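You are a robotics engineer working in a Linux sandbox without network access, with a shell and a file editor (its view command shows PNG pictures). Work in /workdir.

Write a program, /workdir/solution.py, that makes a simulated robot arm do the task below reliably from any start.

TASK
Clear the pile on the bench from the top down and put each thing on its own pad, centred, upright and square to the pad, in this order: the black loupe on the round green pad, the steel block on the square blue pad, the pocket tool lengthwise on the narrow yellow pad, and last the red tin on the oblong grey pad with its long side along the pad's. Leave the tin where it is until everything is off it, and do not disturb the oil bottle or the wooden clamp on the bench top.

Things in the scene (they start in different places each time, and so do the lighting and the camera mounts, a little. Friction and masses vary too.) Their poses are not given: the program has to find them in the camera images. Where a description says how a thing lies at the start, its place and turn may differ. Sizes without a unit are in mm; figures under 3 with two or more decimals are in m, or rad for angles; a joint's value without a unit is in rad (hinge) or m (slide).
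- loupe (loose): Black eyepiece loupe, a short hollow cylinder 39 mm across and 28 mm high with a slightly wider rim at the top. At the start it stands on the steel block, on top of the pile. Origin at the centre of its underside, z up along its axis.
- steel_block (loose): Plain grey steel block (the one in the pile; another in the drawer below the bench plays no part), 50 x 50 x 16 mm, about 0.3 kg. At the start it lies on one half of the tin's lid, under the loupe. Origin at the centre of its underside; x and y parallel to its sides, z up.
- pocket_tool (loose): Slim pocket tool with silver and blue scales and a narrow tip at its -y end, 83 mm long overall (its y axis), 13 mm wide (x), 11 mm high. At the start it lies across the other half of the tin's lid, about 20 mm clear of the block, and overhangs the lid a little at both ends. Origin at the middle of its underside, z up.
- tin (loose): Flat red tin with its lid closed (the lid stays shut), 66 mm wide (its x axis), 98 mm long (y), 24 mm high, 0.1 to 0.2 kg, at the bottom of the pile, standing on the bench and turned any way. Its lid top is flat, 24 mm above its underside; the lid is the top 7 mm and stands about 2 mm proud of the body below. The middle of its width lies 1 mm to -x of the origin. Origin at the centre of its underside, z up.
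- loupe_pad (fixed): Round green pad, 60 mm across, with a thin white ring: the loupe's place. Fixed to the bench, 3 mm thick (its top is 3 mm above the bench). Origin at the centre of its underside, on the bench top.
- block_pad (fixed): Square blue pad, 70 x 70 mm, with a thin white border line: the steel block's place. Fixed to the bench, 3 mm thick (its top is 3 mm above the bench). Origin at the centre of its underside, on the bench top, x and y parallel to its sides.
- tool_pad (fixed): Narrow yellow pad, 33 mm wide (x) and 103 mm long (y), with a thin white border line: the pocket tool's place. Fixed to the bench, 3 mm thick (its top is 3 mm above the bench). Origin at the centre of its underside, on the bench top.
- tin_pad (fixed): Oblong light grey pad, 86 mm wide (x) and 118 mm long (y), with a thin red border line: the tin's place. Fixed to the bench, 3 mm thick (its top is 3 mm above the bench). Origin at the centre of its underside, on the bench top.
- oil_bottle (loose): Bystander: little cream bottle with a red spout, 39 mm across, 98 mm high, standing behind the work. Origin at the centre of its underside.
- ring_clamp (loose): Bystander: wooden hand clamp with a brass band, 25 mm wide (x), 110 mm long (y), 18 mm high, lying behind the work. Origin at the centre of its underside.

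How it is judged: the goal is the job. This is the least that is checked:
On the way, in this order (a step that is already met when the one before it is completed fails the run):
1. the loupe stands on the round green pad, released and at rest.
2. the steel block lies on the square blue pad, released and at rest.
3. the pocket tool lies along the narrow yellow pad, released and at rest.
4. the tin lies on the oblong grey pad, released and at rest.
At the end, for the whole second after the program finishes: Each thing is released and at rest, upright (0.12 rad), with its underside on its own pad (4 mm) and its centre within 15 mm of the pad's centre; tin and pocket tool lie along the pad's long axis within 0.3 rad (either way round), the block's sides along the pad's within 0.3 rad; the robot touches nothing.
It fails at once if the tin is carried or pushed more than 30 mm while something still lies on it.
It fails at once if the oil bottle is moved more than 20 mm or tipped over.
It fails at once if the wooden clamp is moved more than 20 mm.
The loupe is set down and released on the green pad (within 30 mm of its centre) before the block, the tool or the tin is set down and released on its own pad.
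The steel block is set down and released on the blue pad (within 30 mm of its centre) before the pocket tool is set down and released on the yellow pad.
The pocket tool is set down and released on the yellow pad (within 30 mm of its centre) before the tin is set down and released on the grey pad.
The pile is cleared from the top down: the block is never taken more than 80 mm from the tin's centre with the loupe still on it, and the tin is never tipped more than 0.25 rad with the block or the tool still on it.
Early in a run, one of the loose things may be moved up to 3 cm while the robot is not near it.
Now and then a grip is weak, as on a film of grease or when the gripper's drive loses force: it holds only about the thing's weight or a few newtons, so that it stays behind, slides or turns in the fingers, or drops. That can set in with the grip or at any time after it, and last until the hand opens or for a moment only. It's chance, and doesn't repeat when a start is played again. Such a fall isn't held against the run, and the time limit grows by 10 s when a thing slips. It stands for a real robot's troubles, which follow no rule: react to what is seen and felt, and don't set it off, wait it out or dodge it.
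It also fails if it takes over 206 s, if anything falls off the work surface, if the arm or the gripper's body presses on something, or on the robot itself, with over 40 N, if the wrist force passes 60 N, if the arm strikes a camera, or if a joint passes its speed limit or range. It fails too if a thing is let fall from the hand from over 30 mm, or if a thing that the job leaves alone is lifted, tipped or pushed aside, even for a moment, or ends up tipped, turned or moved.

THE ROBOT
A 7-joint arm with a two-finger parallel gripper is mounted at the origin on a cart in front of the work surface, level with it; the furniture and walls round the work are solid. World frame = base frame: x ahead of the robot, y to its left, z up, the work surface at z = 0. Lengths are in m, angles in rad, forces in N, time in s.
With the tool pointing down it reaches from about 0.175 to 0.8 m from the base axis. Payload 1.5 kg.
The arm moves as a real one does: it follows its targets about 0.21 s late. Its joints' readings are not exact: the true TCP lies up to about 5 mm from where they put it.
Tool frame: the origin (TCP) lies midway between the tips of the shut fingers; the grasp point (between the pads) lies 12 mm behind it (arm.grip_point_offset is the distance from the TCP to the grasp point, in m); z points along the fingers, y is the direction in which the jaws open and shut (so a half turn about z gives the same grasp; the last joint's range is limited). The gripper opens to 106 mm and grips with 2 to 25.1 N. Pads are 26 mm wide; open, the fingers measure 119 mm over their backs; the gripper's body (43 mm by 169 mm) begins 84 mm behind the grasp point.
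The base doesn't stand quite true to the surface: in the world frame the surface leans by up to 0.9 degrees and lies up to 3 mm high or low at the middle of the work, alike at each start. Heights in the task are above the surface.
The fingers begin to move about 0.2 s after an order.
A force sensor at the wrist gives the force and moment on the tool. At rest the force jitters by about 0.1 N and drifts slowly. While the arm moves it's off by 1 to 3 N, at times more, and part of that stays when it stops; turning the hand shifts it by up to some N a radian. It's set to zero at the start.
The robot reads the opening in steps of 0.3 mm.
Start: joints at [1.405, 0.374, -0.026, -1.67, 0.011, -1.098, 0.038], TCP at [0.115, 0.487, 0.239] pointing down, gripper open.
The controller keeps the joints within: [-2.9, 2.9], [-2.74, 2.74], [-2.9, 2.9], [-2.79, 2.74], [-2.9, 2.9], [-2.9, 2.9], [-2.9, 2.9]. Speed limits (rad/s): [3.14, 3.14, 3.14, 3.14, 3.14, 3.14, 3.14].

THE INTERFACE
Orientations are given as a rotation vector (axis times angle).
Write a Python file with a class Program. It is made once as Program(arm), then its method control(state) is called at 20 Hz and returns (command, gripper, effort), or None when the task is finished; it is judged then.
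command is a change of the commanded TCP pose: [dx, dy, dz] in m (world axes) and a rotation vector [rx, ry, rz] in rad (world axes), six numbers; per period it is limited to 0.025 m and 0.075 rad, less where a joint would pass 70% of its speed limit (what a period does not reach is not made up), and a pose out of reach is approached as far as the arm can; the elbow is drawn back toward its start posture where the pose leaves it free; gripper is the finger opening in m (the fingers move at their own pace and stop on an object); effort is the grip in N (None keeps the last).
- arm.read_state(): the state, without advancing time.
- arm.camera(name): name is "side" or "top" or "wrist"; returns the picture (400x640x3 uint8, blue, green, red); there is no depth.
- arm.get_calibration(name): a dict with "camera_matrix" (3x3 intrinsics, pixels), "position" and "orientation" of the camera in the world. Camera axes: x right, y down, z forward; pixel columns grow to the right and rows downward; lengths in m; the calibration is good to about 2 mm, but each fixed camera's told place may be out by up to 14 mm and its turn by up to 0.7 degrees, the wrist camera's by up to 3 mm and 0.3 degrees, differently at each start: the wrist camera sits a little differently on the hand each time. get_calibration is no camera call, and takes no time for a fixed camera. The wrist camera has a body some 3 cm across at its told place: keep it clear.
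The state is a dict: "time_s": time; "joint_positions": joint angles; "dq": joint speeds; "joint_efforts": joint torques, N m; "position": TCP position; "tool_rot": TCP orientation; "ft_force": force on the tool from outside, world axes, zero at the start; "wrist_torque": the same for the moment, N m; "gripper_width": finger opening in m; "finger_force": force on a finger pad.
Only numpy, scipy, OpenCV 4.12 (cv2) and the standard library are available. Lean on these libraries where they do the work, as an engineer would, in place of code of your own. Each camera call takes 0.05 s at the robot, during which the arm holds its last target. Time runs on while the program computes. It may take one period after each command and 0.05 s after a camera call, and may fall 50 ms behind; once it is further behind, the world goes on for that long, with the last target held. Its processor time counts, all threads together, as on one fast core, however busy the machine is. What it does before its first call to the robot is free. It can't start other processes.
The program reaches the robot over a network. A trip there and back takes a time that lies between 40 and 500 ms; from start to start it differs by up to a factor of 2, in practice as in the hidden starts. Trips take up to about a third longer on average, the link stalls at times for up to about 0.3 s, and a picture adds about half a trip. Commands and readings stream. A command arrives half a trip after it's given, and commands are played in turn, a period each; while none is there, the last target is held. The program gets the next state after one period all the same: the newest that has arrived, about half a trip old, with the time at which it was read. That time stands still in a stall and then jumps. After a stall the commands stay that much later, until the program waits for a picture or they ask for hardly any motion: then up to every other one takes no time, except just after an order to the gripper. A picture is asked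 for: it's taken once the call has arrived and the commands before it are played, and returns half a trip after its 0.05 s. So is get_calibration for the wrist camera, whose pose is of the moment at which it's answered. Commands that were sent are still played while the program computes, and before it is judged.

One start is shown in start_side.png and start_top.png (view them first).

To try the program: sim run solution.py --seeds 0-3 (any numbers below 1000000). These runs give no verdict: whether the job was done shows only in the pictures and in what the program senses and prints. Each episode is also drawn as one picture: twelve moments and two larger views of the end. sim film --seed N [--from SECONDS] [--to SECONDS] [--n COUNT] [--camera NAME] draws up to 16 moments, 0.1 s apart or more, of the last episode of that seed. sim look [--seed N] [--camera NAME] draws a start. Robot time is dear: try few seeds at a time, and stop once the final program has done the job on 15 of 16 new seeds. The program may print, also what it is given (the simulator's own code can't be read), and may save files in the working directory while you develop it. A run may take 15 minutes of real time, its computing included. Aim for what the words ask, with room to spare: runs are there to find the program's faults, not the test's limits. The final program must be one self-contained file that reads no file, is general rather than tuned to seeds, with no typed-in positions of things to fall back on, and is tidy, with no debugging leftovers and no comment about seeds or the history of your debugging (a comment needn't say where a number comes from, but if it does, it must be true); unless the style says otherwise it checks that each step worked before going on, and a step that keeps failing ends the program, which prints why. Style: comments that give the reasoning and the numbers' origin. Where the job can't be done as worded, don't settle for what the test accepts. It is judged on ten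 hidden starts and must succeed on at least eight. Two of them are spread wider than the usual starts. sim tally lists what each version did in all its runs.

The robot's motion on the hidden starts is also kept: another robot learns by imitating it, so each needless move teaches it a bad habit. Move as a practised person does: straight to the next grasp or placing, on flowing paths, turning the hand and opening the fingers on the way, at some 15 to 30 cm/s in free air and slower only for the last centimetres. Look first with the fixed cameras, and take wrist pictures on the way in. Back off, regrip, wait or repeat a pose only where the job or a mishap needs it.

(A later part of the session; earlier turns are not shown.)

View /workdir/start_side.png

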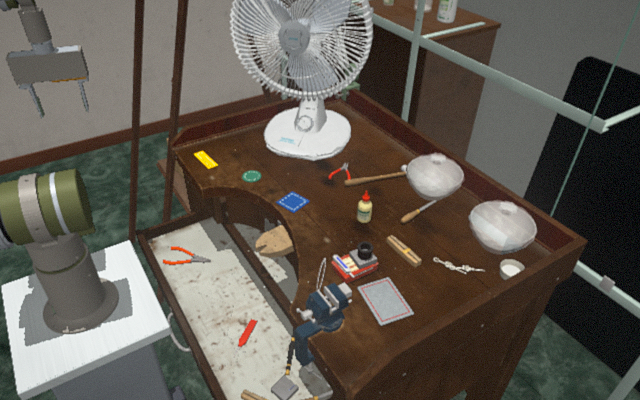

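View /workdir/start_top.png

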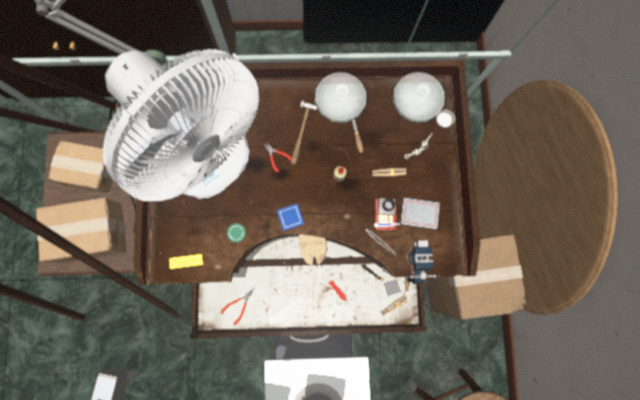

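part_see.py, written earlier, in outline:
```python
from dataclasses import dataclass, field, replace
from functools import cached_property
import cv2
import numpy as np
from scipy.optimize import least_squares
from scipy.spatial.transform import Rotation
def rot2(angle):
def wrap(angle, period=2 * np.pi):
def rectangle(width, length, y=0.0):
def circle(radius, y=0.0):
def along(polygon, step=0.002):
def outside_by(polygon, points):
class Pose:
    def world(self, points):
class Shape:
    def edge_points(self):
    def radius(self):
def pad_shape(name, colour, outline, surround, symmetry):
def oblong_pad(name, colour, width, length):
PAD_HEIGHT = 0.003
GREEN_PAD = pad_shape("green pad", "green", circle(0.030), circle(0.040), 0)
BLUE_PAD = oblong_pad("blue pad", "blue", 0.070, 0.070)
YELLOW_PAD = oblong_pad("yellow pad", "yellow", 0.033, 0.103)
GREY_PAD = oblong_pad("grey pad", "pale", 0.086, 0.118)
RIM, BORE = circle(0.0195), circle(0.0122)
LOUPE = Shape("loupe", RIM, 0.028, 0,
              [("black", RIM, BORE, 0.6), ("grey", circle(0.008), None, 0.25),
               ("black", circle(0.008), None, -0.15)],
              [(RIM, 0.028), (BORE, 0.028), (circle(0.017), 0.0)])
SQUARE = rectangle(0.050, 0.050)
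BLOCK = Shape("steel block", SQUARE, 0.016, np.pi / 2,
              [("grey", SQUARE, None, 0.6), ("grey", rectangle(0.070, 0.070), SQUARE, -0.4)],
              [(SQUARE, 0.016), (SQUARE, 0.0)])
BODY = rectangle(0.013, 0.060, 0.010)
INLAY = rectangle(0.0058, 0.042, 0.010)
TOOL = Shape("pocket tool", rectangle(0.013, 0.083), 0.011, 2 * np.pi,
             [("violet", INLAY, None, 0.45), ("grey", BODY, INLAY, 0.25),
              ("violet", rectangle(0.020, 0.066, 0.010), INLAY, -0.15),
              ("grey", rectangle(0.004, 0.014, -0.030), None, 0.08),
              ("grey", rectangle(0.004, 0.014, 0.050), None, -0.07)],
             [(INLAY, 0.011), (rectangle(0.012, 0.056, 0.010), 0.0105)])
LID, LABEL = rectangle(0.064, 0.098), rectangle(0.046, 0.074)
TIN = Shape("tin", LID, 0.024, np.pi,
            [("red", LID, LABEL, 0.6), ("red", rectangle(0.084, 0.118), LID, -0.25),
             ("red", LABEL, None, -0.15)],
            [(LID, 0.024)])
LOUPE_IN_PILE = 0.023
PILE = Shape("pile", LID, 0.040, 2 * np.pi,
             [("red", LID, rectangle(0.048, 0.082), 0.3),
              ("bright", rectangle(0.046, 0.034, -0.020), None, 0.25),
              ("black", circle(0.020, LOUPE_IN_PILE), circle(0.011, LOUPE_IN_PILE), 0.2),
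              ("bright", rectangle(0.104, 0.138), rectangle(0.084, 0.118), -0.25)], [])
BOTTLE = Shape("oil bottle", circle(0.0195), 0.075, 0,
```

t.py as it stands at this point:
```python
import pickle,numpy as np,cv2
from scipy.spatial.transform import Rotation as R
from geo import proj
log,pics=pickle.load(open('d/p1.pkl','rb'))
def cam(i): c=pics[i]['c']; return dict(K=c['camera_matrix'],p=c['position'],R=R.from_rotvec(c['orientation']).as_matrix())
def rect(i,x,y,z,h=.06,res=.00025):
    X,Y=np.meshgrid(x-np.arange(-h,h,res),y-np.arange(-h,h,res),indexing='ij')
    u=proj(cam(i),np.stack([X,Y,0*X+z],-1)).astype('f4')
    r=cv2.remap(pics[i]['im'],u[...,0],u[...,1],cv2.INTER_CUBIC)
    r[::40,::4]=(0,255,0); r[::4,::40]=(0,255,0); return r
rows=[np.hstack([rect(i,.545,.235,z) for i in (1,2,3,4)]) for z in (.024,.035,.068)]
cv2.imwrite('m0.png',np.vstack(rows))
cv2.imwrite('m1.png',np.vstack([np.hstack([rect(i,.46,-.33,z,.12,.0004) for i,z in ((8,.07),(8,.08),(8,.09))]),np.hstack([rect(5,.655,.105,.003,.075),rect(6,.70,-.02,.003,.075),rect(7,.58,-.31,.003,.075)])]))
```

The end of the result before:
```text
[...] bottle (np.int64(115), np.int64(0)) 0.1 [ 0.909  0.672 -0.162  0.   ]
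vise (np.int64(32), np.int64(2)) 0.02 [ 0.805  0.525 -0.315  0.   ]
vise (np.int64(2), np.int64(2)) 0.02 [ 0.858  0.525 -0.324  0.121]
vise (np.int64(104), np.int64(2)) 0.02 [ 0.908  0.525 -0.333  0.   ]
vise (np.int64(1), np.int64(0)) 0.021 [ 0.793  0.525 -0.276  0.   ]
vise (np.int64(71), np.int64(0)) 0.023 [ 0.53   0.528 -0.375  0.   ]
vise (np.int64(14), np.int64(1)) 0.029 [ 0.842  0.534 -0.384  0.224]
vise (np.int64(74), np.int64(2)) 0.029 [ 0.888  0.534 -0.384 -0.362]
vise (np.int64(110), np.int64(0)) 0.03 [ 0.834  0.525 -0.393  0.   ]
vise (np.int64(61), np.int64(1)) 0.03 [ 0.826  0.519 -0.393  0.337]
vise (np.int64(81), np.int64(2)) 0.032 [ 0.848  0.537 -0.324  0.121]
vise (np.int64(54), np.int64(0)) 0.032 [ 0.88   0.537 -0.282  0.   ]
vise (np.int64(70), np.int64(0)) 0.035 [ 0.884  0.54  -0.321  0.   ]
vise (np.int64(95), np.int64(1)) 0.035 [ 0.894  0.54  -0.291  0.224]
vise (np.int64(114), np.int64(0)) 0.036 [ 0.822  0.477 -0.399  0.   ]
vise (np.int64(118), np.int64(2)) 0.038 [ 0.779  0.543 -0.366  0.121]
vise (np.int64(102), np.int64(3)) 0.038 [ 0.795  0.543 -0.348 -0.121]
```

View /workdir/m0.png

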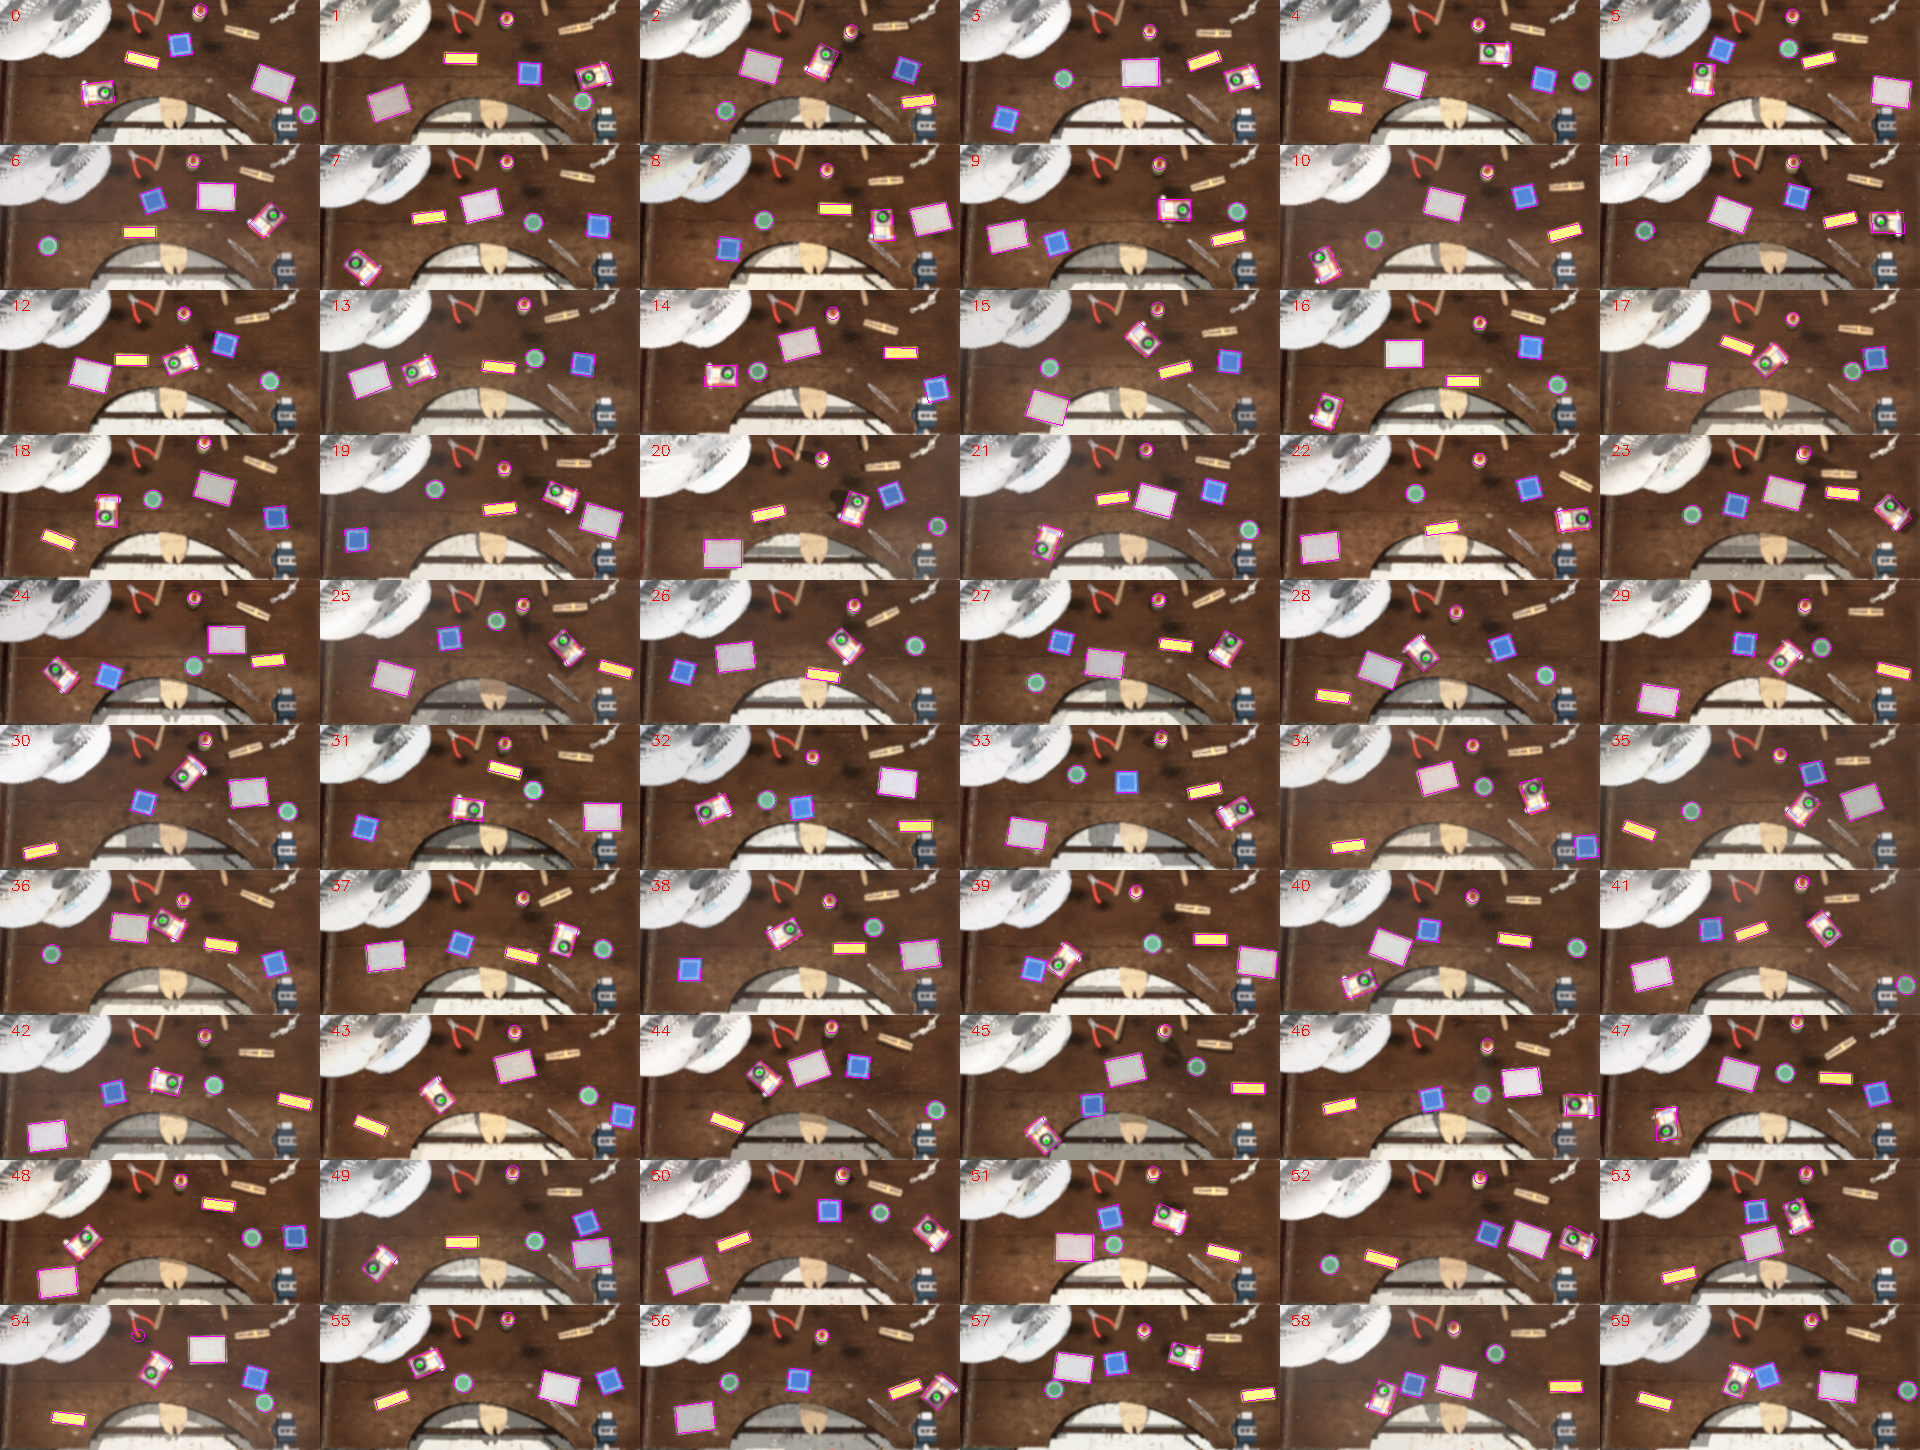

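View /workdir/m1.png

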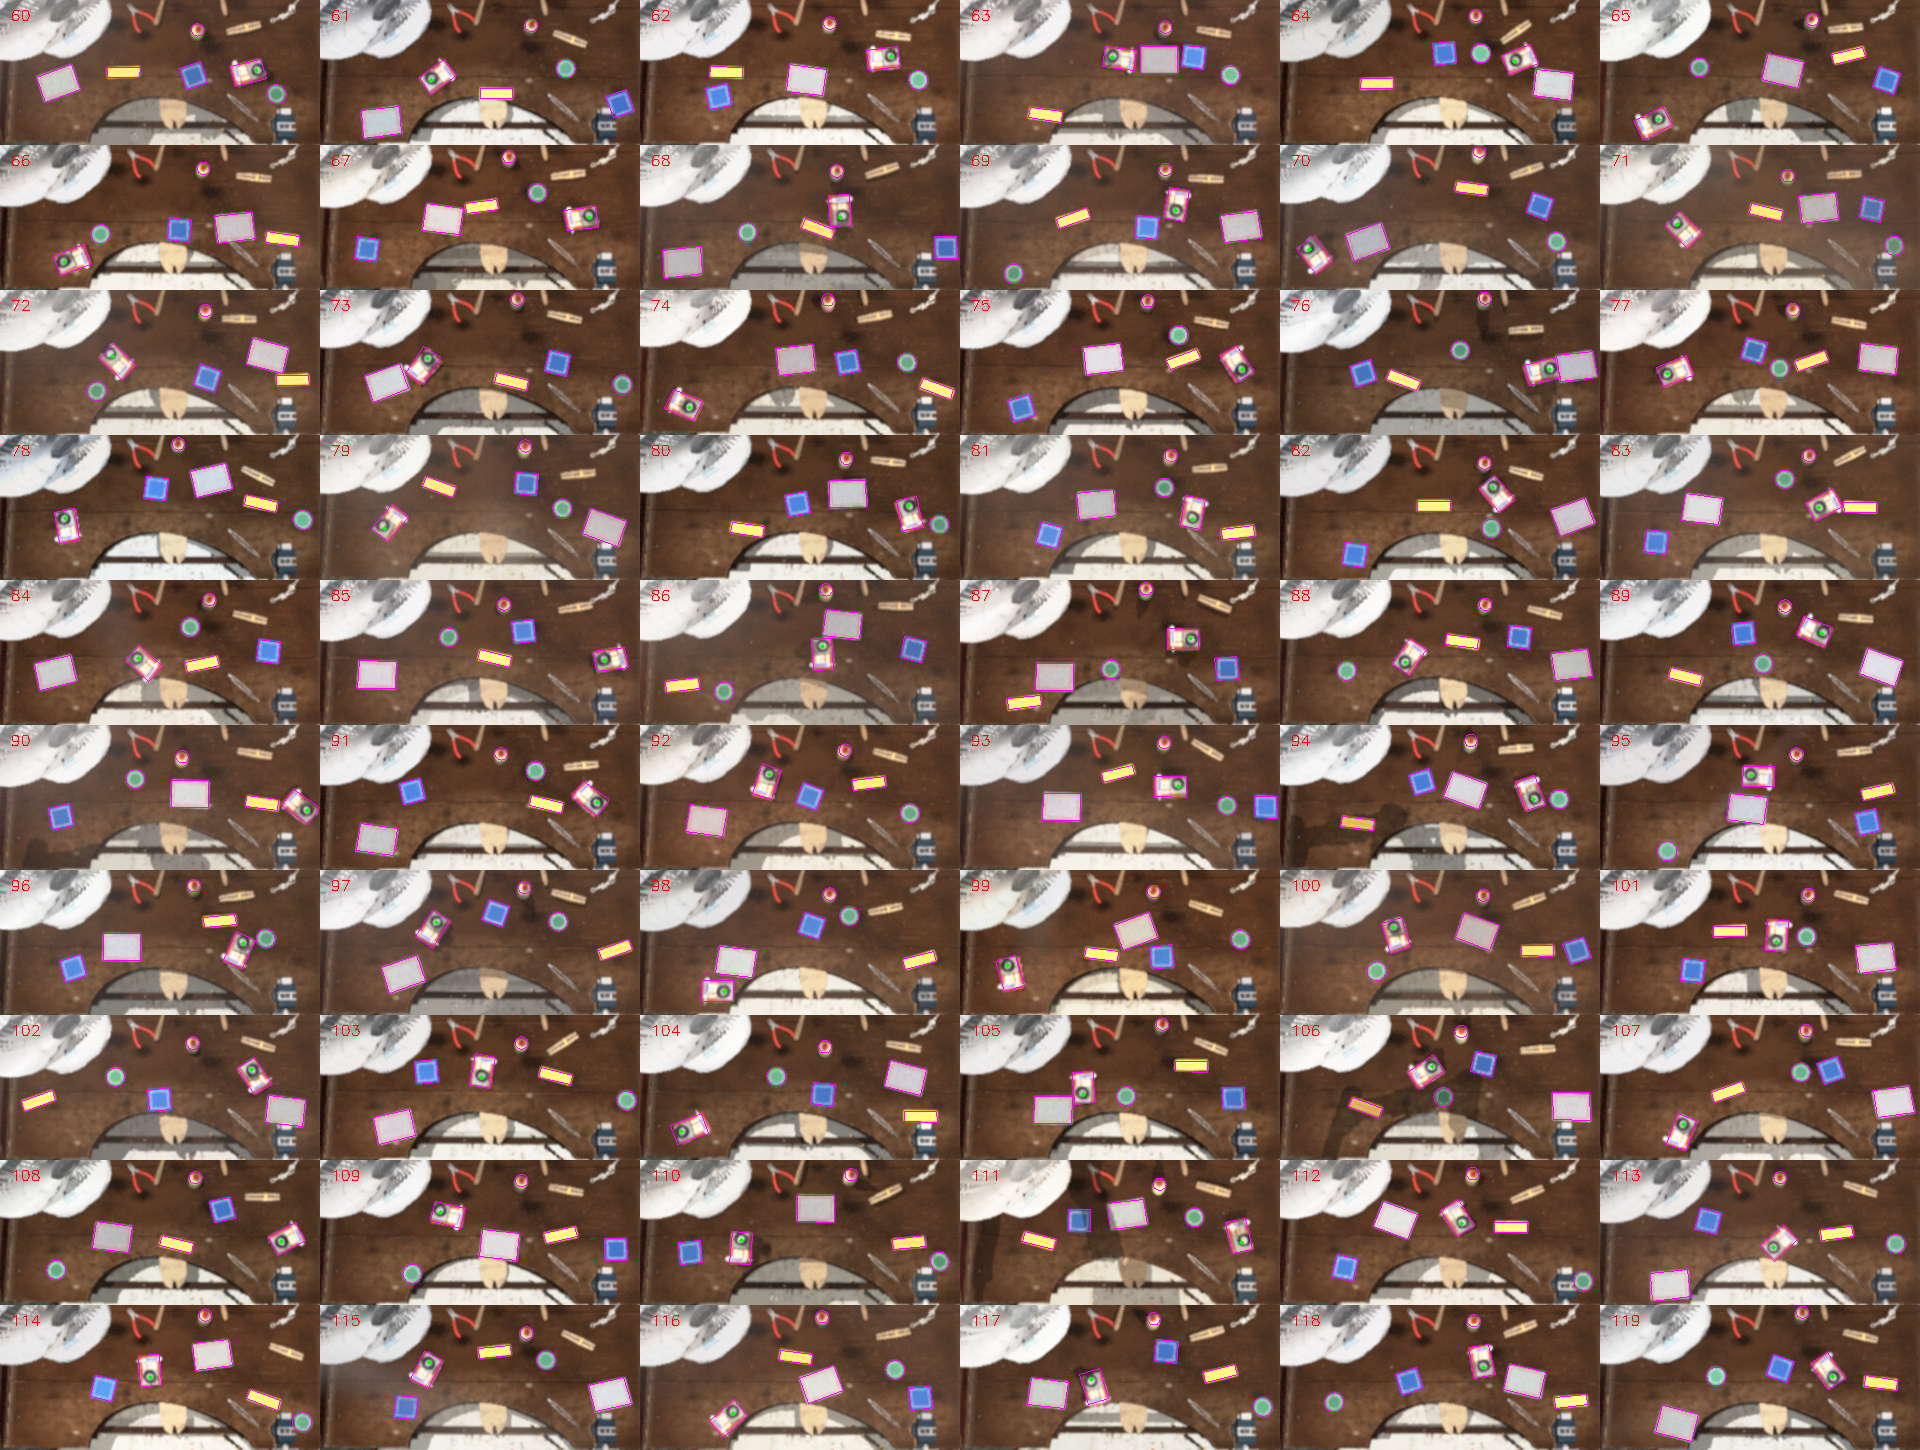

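```bash
cd /workdir; cat > t.py <<E
from part_see import *
import pickle,time
np.set_printoptions(precision=4,suppress=True,linewidth=200)
log,pics=pickle.load(open('d/p1.pkl','rb'))
G=[(LOUPE,.54,.22,.04),(BLOCK,.54,.21,.024),(TOOL,.55,.27,.024),(TIN,.55,.23,0),(YELLOW_PAD,.65,.1,0),(BLUE_PAD,.7,-.02,0),(GREY_PAD,.58,-.31,0),(GREEN_PAD,.48,-.41,0),(BOTTLE,.8,-.07,0)]
out=[]
for i,p in enumerate(pics[1:10],1):
    c=p['c']; v=View(p['im'],c['camera_matrix'],c['position'],Rotation.from_rotvec(c['orientation']).as_matrix())
    e=p['e'];Rt=Rotation.from_rotvec(e['tool_rot']);w=e['gripper_width']/2
    for s in (1,-1): v.hide(e['position']+Rt.apply([[x*a,s*y,z] for a,z in ((.008,.002),(.014,-.03),(.016,-.09)) for x in (1,-1) for y in (w-.002,w+.009)]))
    o=p['im'].copy(); o[v.hidden>0]=o[v.hidden>0]//2+60
    for sh,x,y,z in G:
        if not v.sees(v.project(np.array([[x,y,z]])))[0]: continue
        t=time.process_time(); s,ps=v.match(sh,Pose(np.array([x,y]),z),.04); t1=time.process_time()
        f,q=v.fit(sh,ps) if sh.edges else (0,ps)
        print(i,sh.name,round(s,2),round(f,2),ps.xy,q.xy,round(q.z-z,4),round(q.yaw,3),'ms',int(1e3*(t1-t)),int(1e3*(time.process_time()-t1)))
        if sh.edges:
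            for u in v.visible_edges(sh,q)[1]: o[int(u[1]+.5),int(u[0]+.5)]=(255,0,255)
    out.append(o)
cv2.imwrite('m0.png',np.vstack([np.hstack(out[3*i:3+3*i]) for i in range(3)]))
for s in (106,94,54): 
    r=np.load('d/tops.npy')[s]
cv2.imwrite('m1.png',np.hstack([cv2.resize(cv2.imread(f'looks/top_{s}.png')[120:280,170:400],None,fx=2.7,fy=2.7) for s in (106,94,54)]))
im=cv2.cvtColor(cv2.imread('looks/top_106.png'),cv2.COLOR_BGR2HSV); print(im[240:256:2,225:245:3].reshape(8,-1))
E
python3 t.py
```

View /workdir/m0.png

View /workdir/m1.png

```text
1 loupe 0.77 0.65 [0.544 0.216] [0.5435 0.2155] 0.001 -0.0 ms 11 18
1 steel block 0.77 0.84 [0.546 0.22 ] [0.5467 0.2196] -0.003 0.054 ms 70 137
1 pocket tool 0.45 0.87 [0.54  0.276] [0.542  0.2756] 0.0109 -1.443 ms 671 207
1 tin 0.36 0.83 [0.546 0.242] [0.5454 0.2422] 0.0016 0.088 ms 343 145
2 loupe 0.89 0.91 [0.548 0.218] [0.5448 0.2161] 0.0011 -0.001 ms 17 61
2 steel block 0.48 0.65 [0.552 0.22 ] [0.5474 0.2201] -0.0024 0.053 ms 196 154
2 pocket tool 0.49 0.64 [0.542 0.276] [0.5434 0.2788] -0.004 -1.445 ms 674 60
2 tin 0.28 0.75 [0.548 0.244] [0.5466 0.2427] -0.0001 0.088 ms 407 74
2 yellow pad 0.75 0.99 [0.654 0.108] [0.6539 0.1065] -0.0038 -0.23 ms 381 143
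3 loupe 0.92 0.88 [0.544 0.214] [0.5437 0.2158] 0.0021 -0.001 ms 30 48
3 steel block 0.35 0.69 [0.548 0.218] [0.5474 0.2211] -0.0028 0.054 ms 208 65
3 pocket tool 0.53 0.83 [0.542 0.276] [0.5421 0.2735] 0.008 -1.44 ms 731 81
3 tin 0.32 0.77 [0.546 0.242] [0.5462 0.2424] -0.0012 0.088 ms 385 81
4 loupe 0.84 0.89 [0.546 0.222] [0.5438 0.2167] 0.0022 -0.005 ms 16 54
4 steel block 0.47 0.53 [0.546 0.224] [0.5468 0.2238] -0.0016 0.056 ms 227 69
4 pocket tool 0.48 0.47 [0.542 0.278] [0.5443 0.2769] -0.006 -1.436 ms 730 65
4 tin 0.38 0.72 [0.546 0.244] [0.5455 0.2432] 0.0004 0.09 ms 397 85
5 pocket tool 0.24 0.86 [0.542 0.28 ] [0.5374 0.2737] 0.0045 -1.444 ms 697 21
5 tin 0.33 0.84 [0.556 0.236] [0.5591 0.2351] 0.0008 0.089 ms 158 61
5 yellow pad 0.82 1.0 [0.654 0.106] [0.6546 0.106 ] -0.0001 -0.229 ms 399 70
5 blue pad 0.82 1.0 [ 0.704 -0.014] [ 0.7041 -0.0156] -0.0014 0.158 ms 320 86
6 yellow pad 0.78 0.99 [0.656 0.104] [0.6563 0.1045] 0.0003 -0.227 ms 366 149
6 blue pad 0.75 0.99 [ 0.706 -0.016] [ 0.7055 -0.0165] -0.0018 0.158 ms 272 66
6 oil bottle 0.49 0 [ 0.802 -0.074] [ 0.802 -0.074] 0 0.0 ms 74 0
7 grey pad 0.85 1.0 [ 0.584 -0.308] [ 0.5846 -0.3093] 0.0003 -0.339 ms 326 97
7 green pad 0.81 1.0 [ 0.488 -0.414] [ 0.4856 -0.4142] -0.0021 -0.014 ms 31 47
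8 grey pad 0.87 1.0 [ 0.586 -0.31 ] [ 0.5863 -0.31  ] 0.0005 -0.342 ms 316 173
8 green pad 0.8 1.0 [ 0.488 -0.414] [ 0.4887 -0.4143] -0.0014 -0.017 ms 31 49
9 blue pad 0.47 1.0 [ 0.706 -0.018] [ 0.7052 -0.0167] -0.0001 0.156 ms 186 67
[[ 13 147  85  18 163 125  19 162 184  19 156 220  20 144 223  18 160 131  13 113  86]
 [ 14 133  73  13 141  78  15 134  93  17 158 139  18 165 188  16 141 105  13 135 106]
 [ 12 125  86  11 136  79  13 129  89  13 131 105  14 137 119  11 121 114  11 124 113]
 [ 13 131 111  13 137 106  12 141  98  14 132 112  13 124 115  13 137 106  12 129 105]
 [ 13 132 114  13 129 113  13 132 104  13 133 113  13 120 115  13 126 107  13 139  92]
 [ 13 124 117  13 130 112  13 126 111  14 130 122  15 124 113  13 137 108  12 136 101]
 [ 14 126 115  13 130 114  13 122 119  14 124 127  13 122 125  11 125 108  13 141  92]
 [ 14 128 120  12 132 112  13 126 121  13 122 125  14 131 125  13 126 105  11 135  68]]
```

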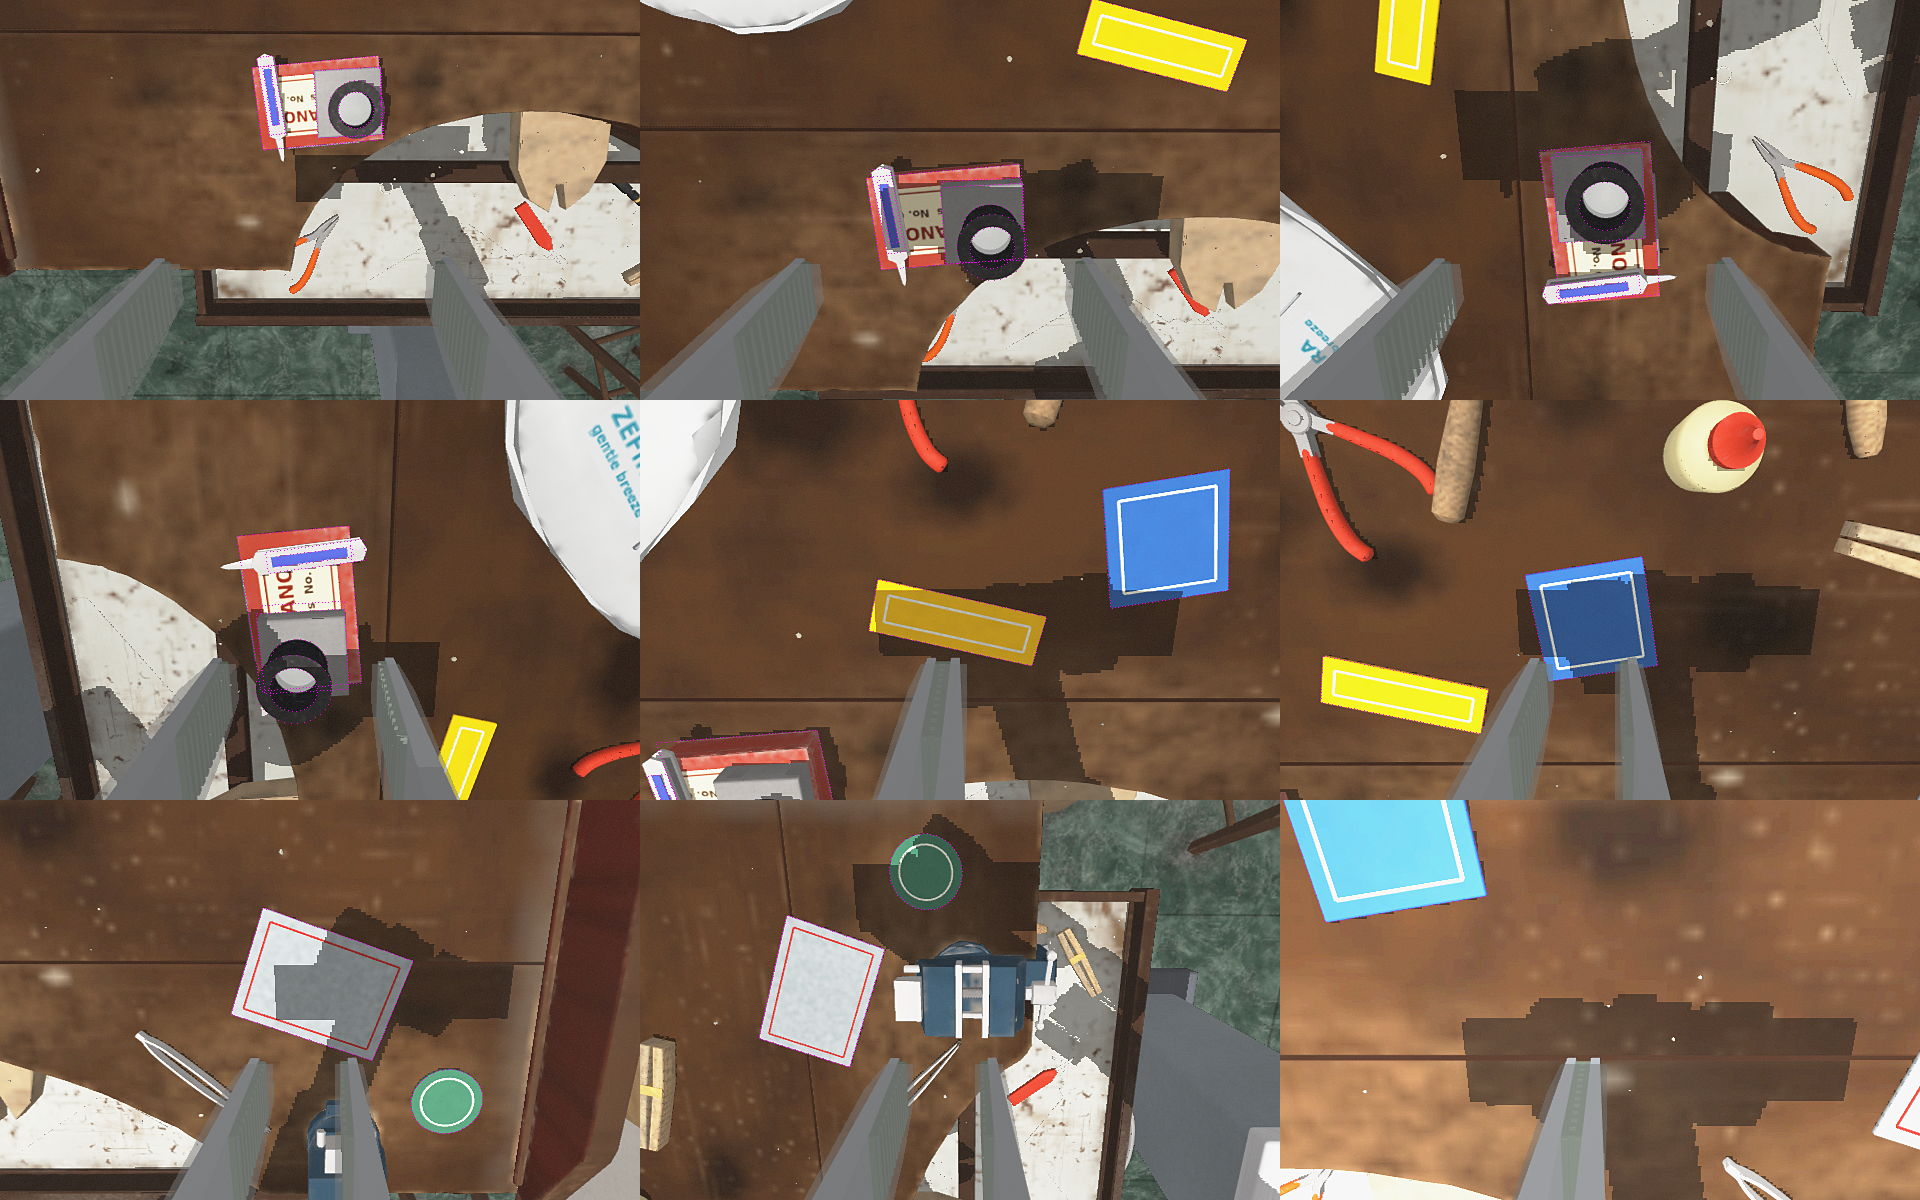

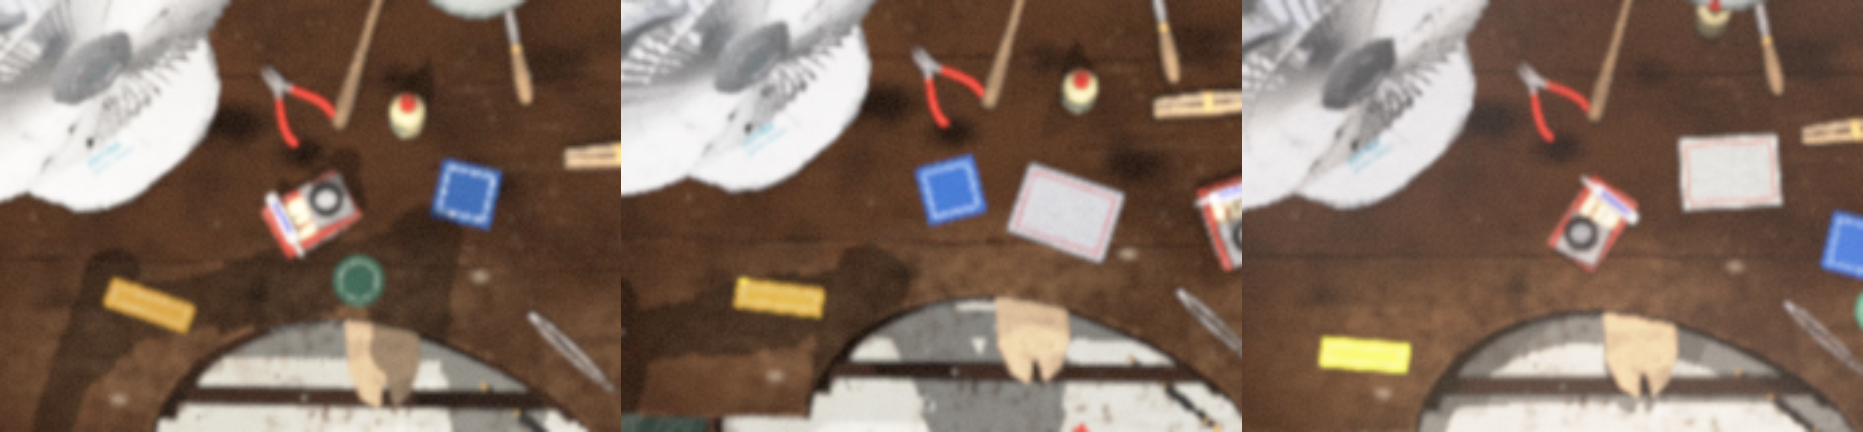

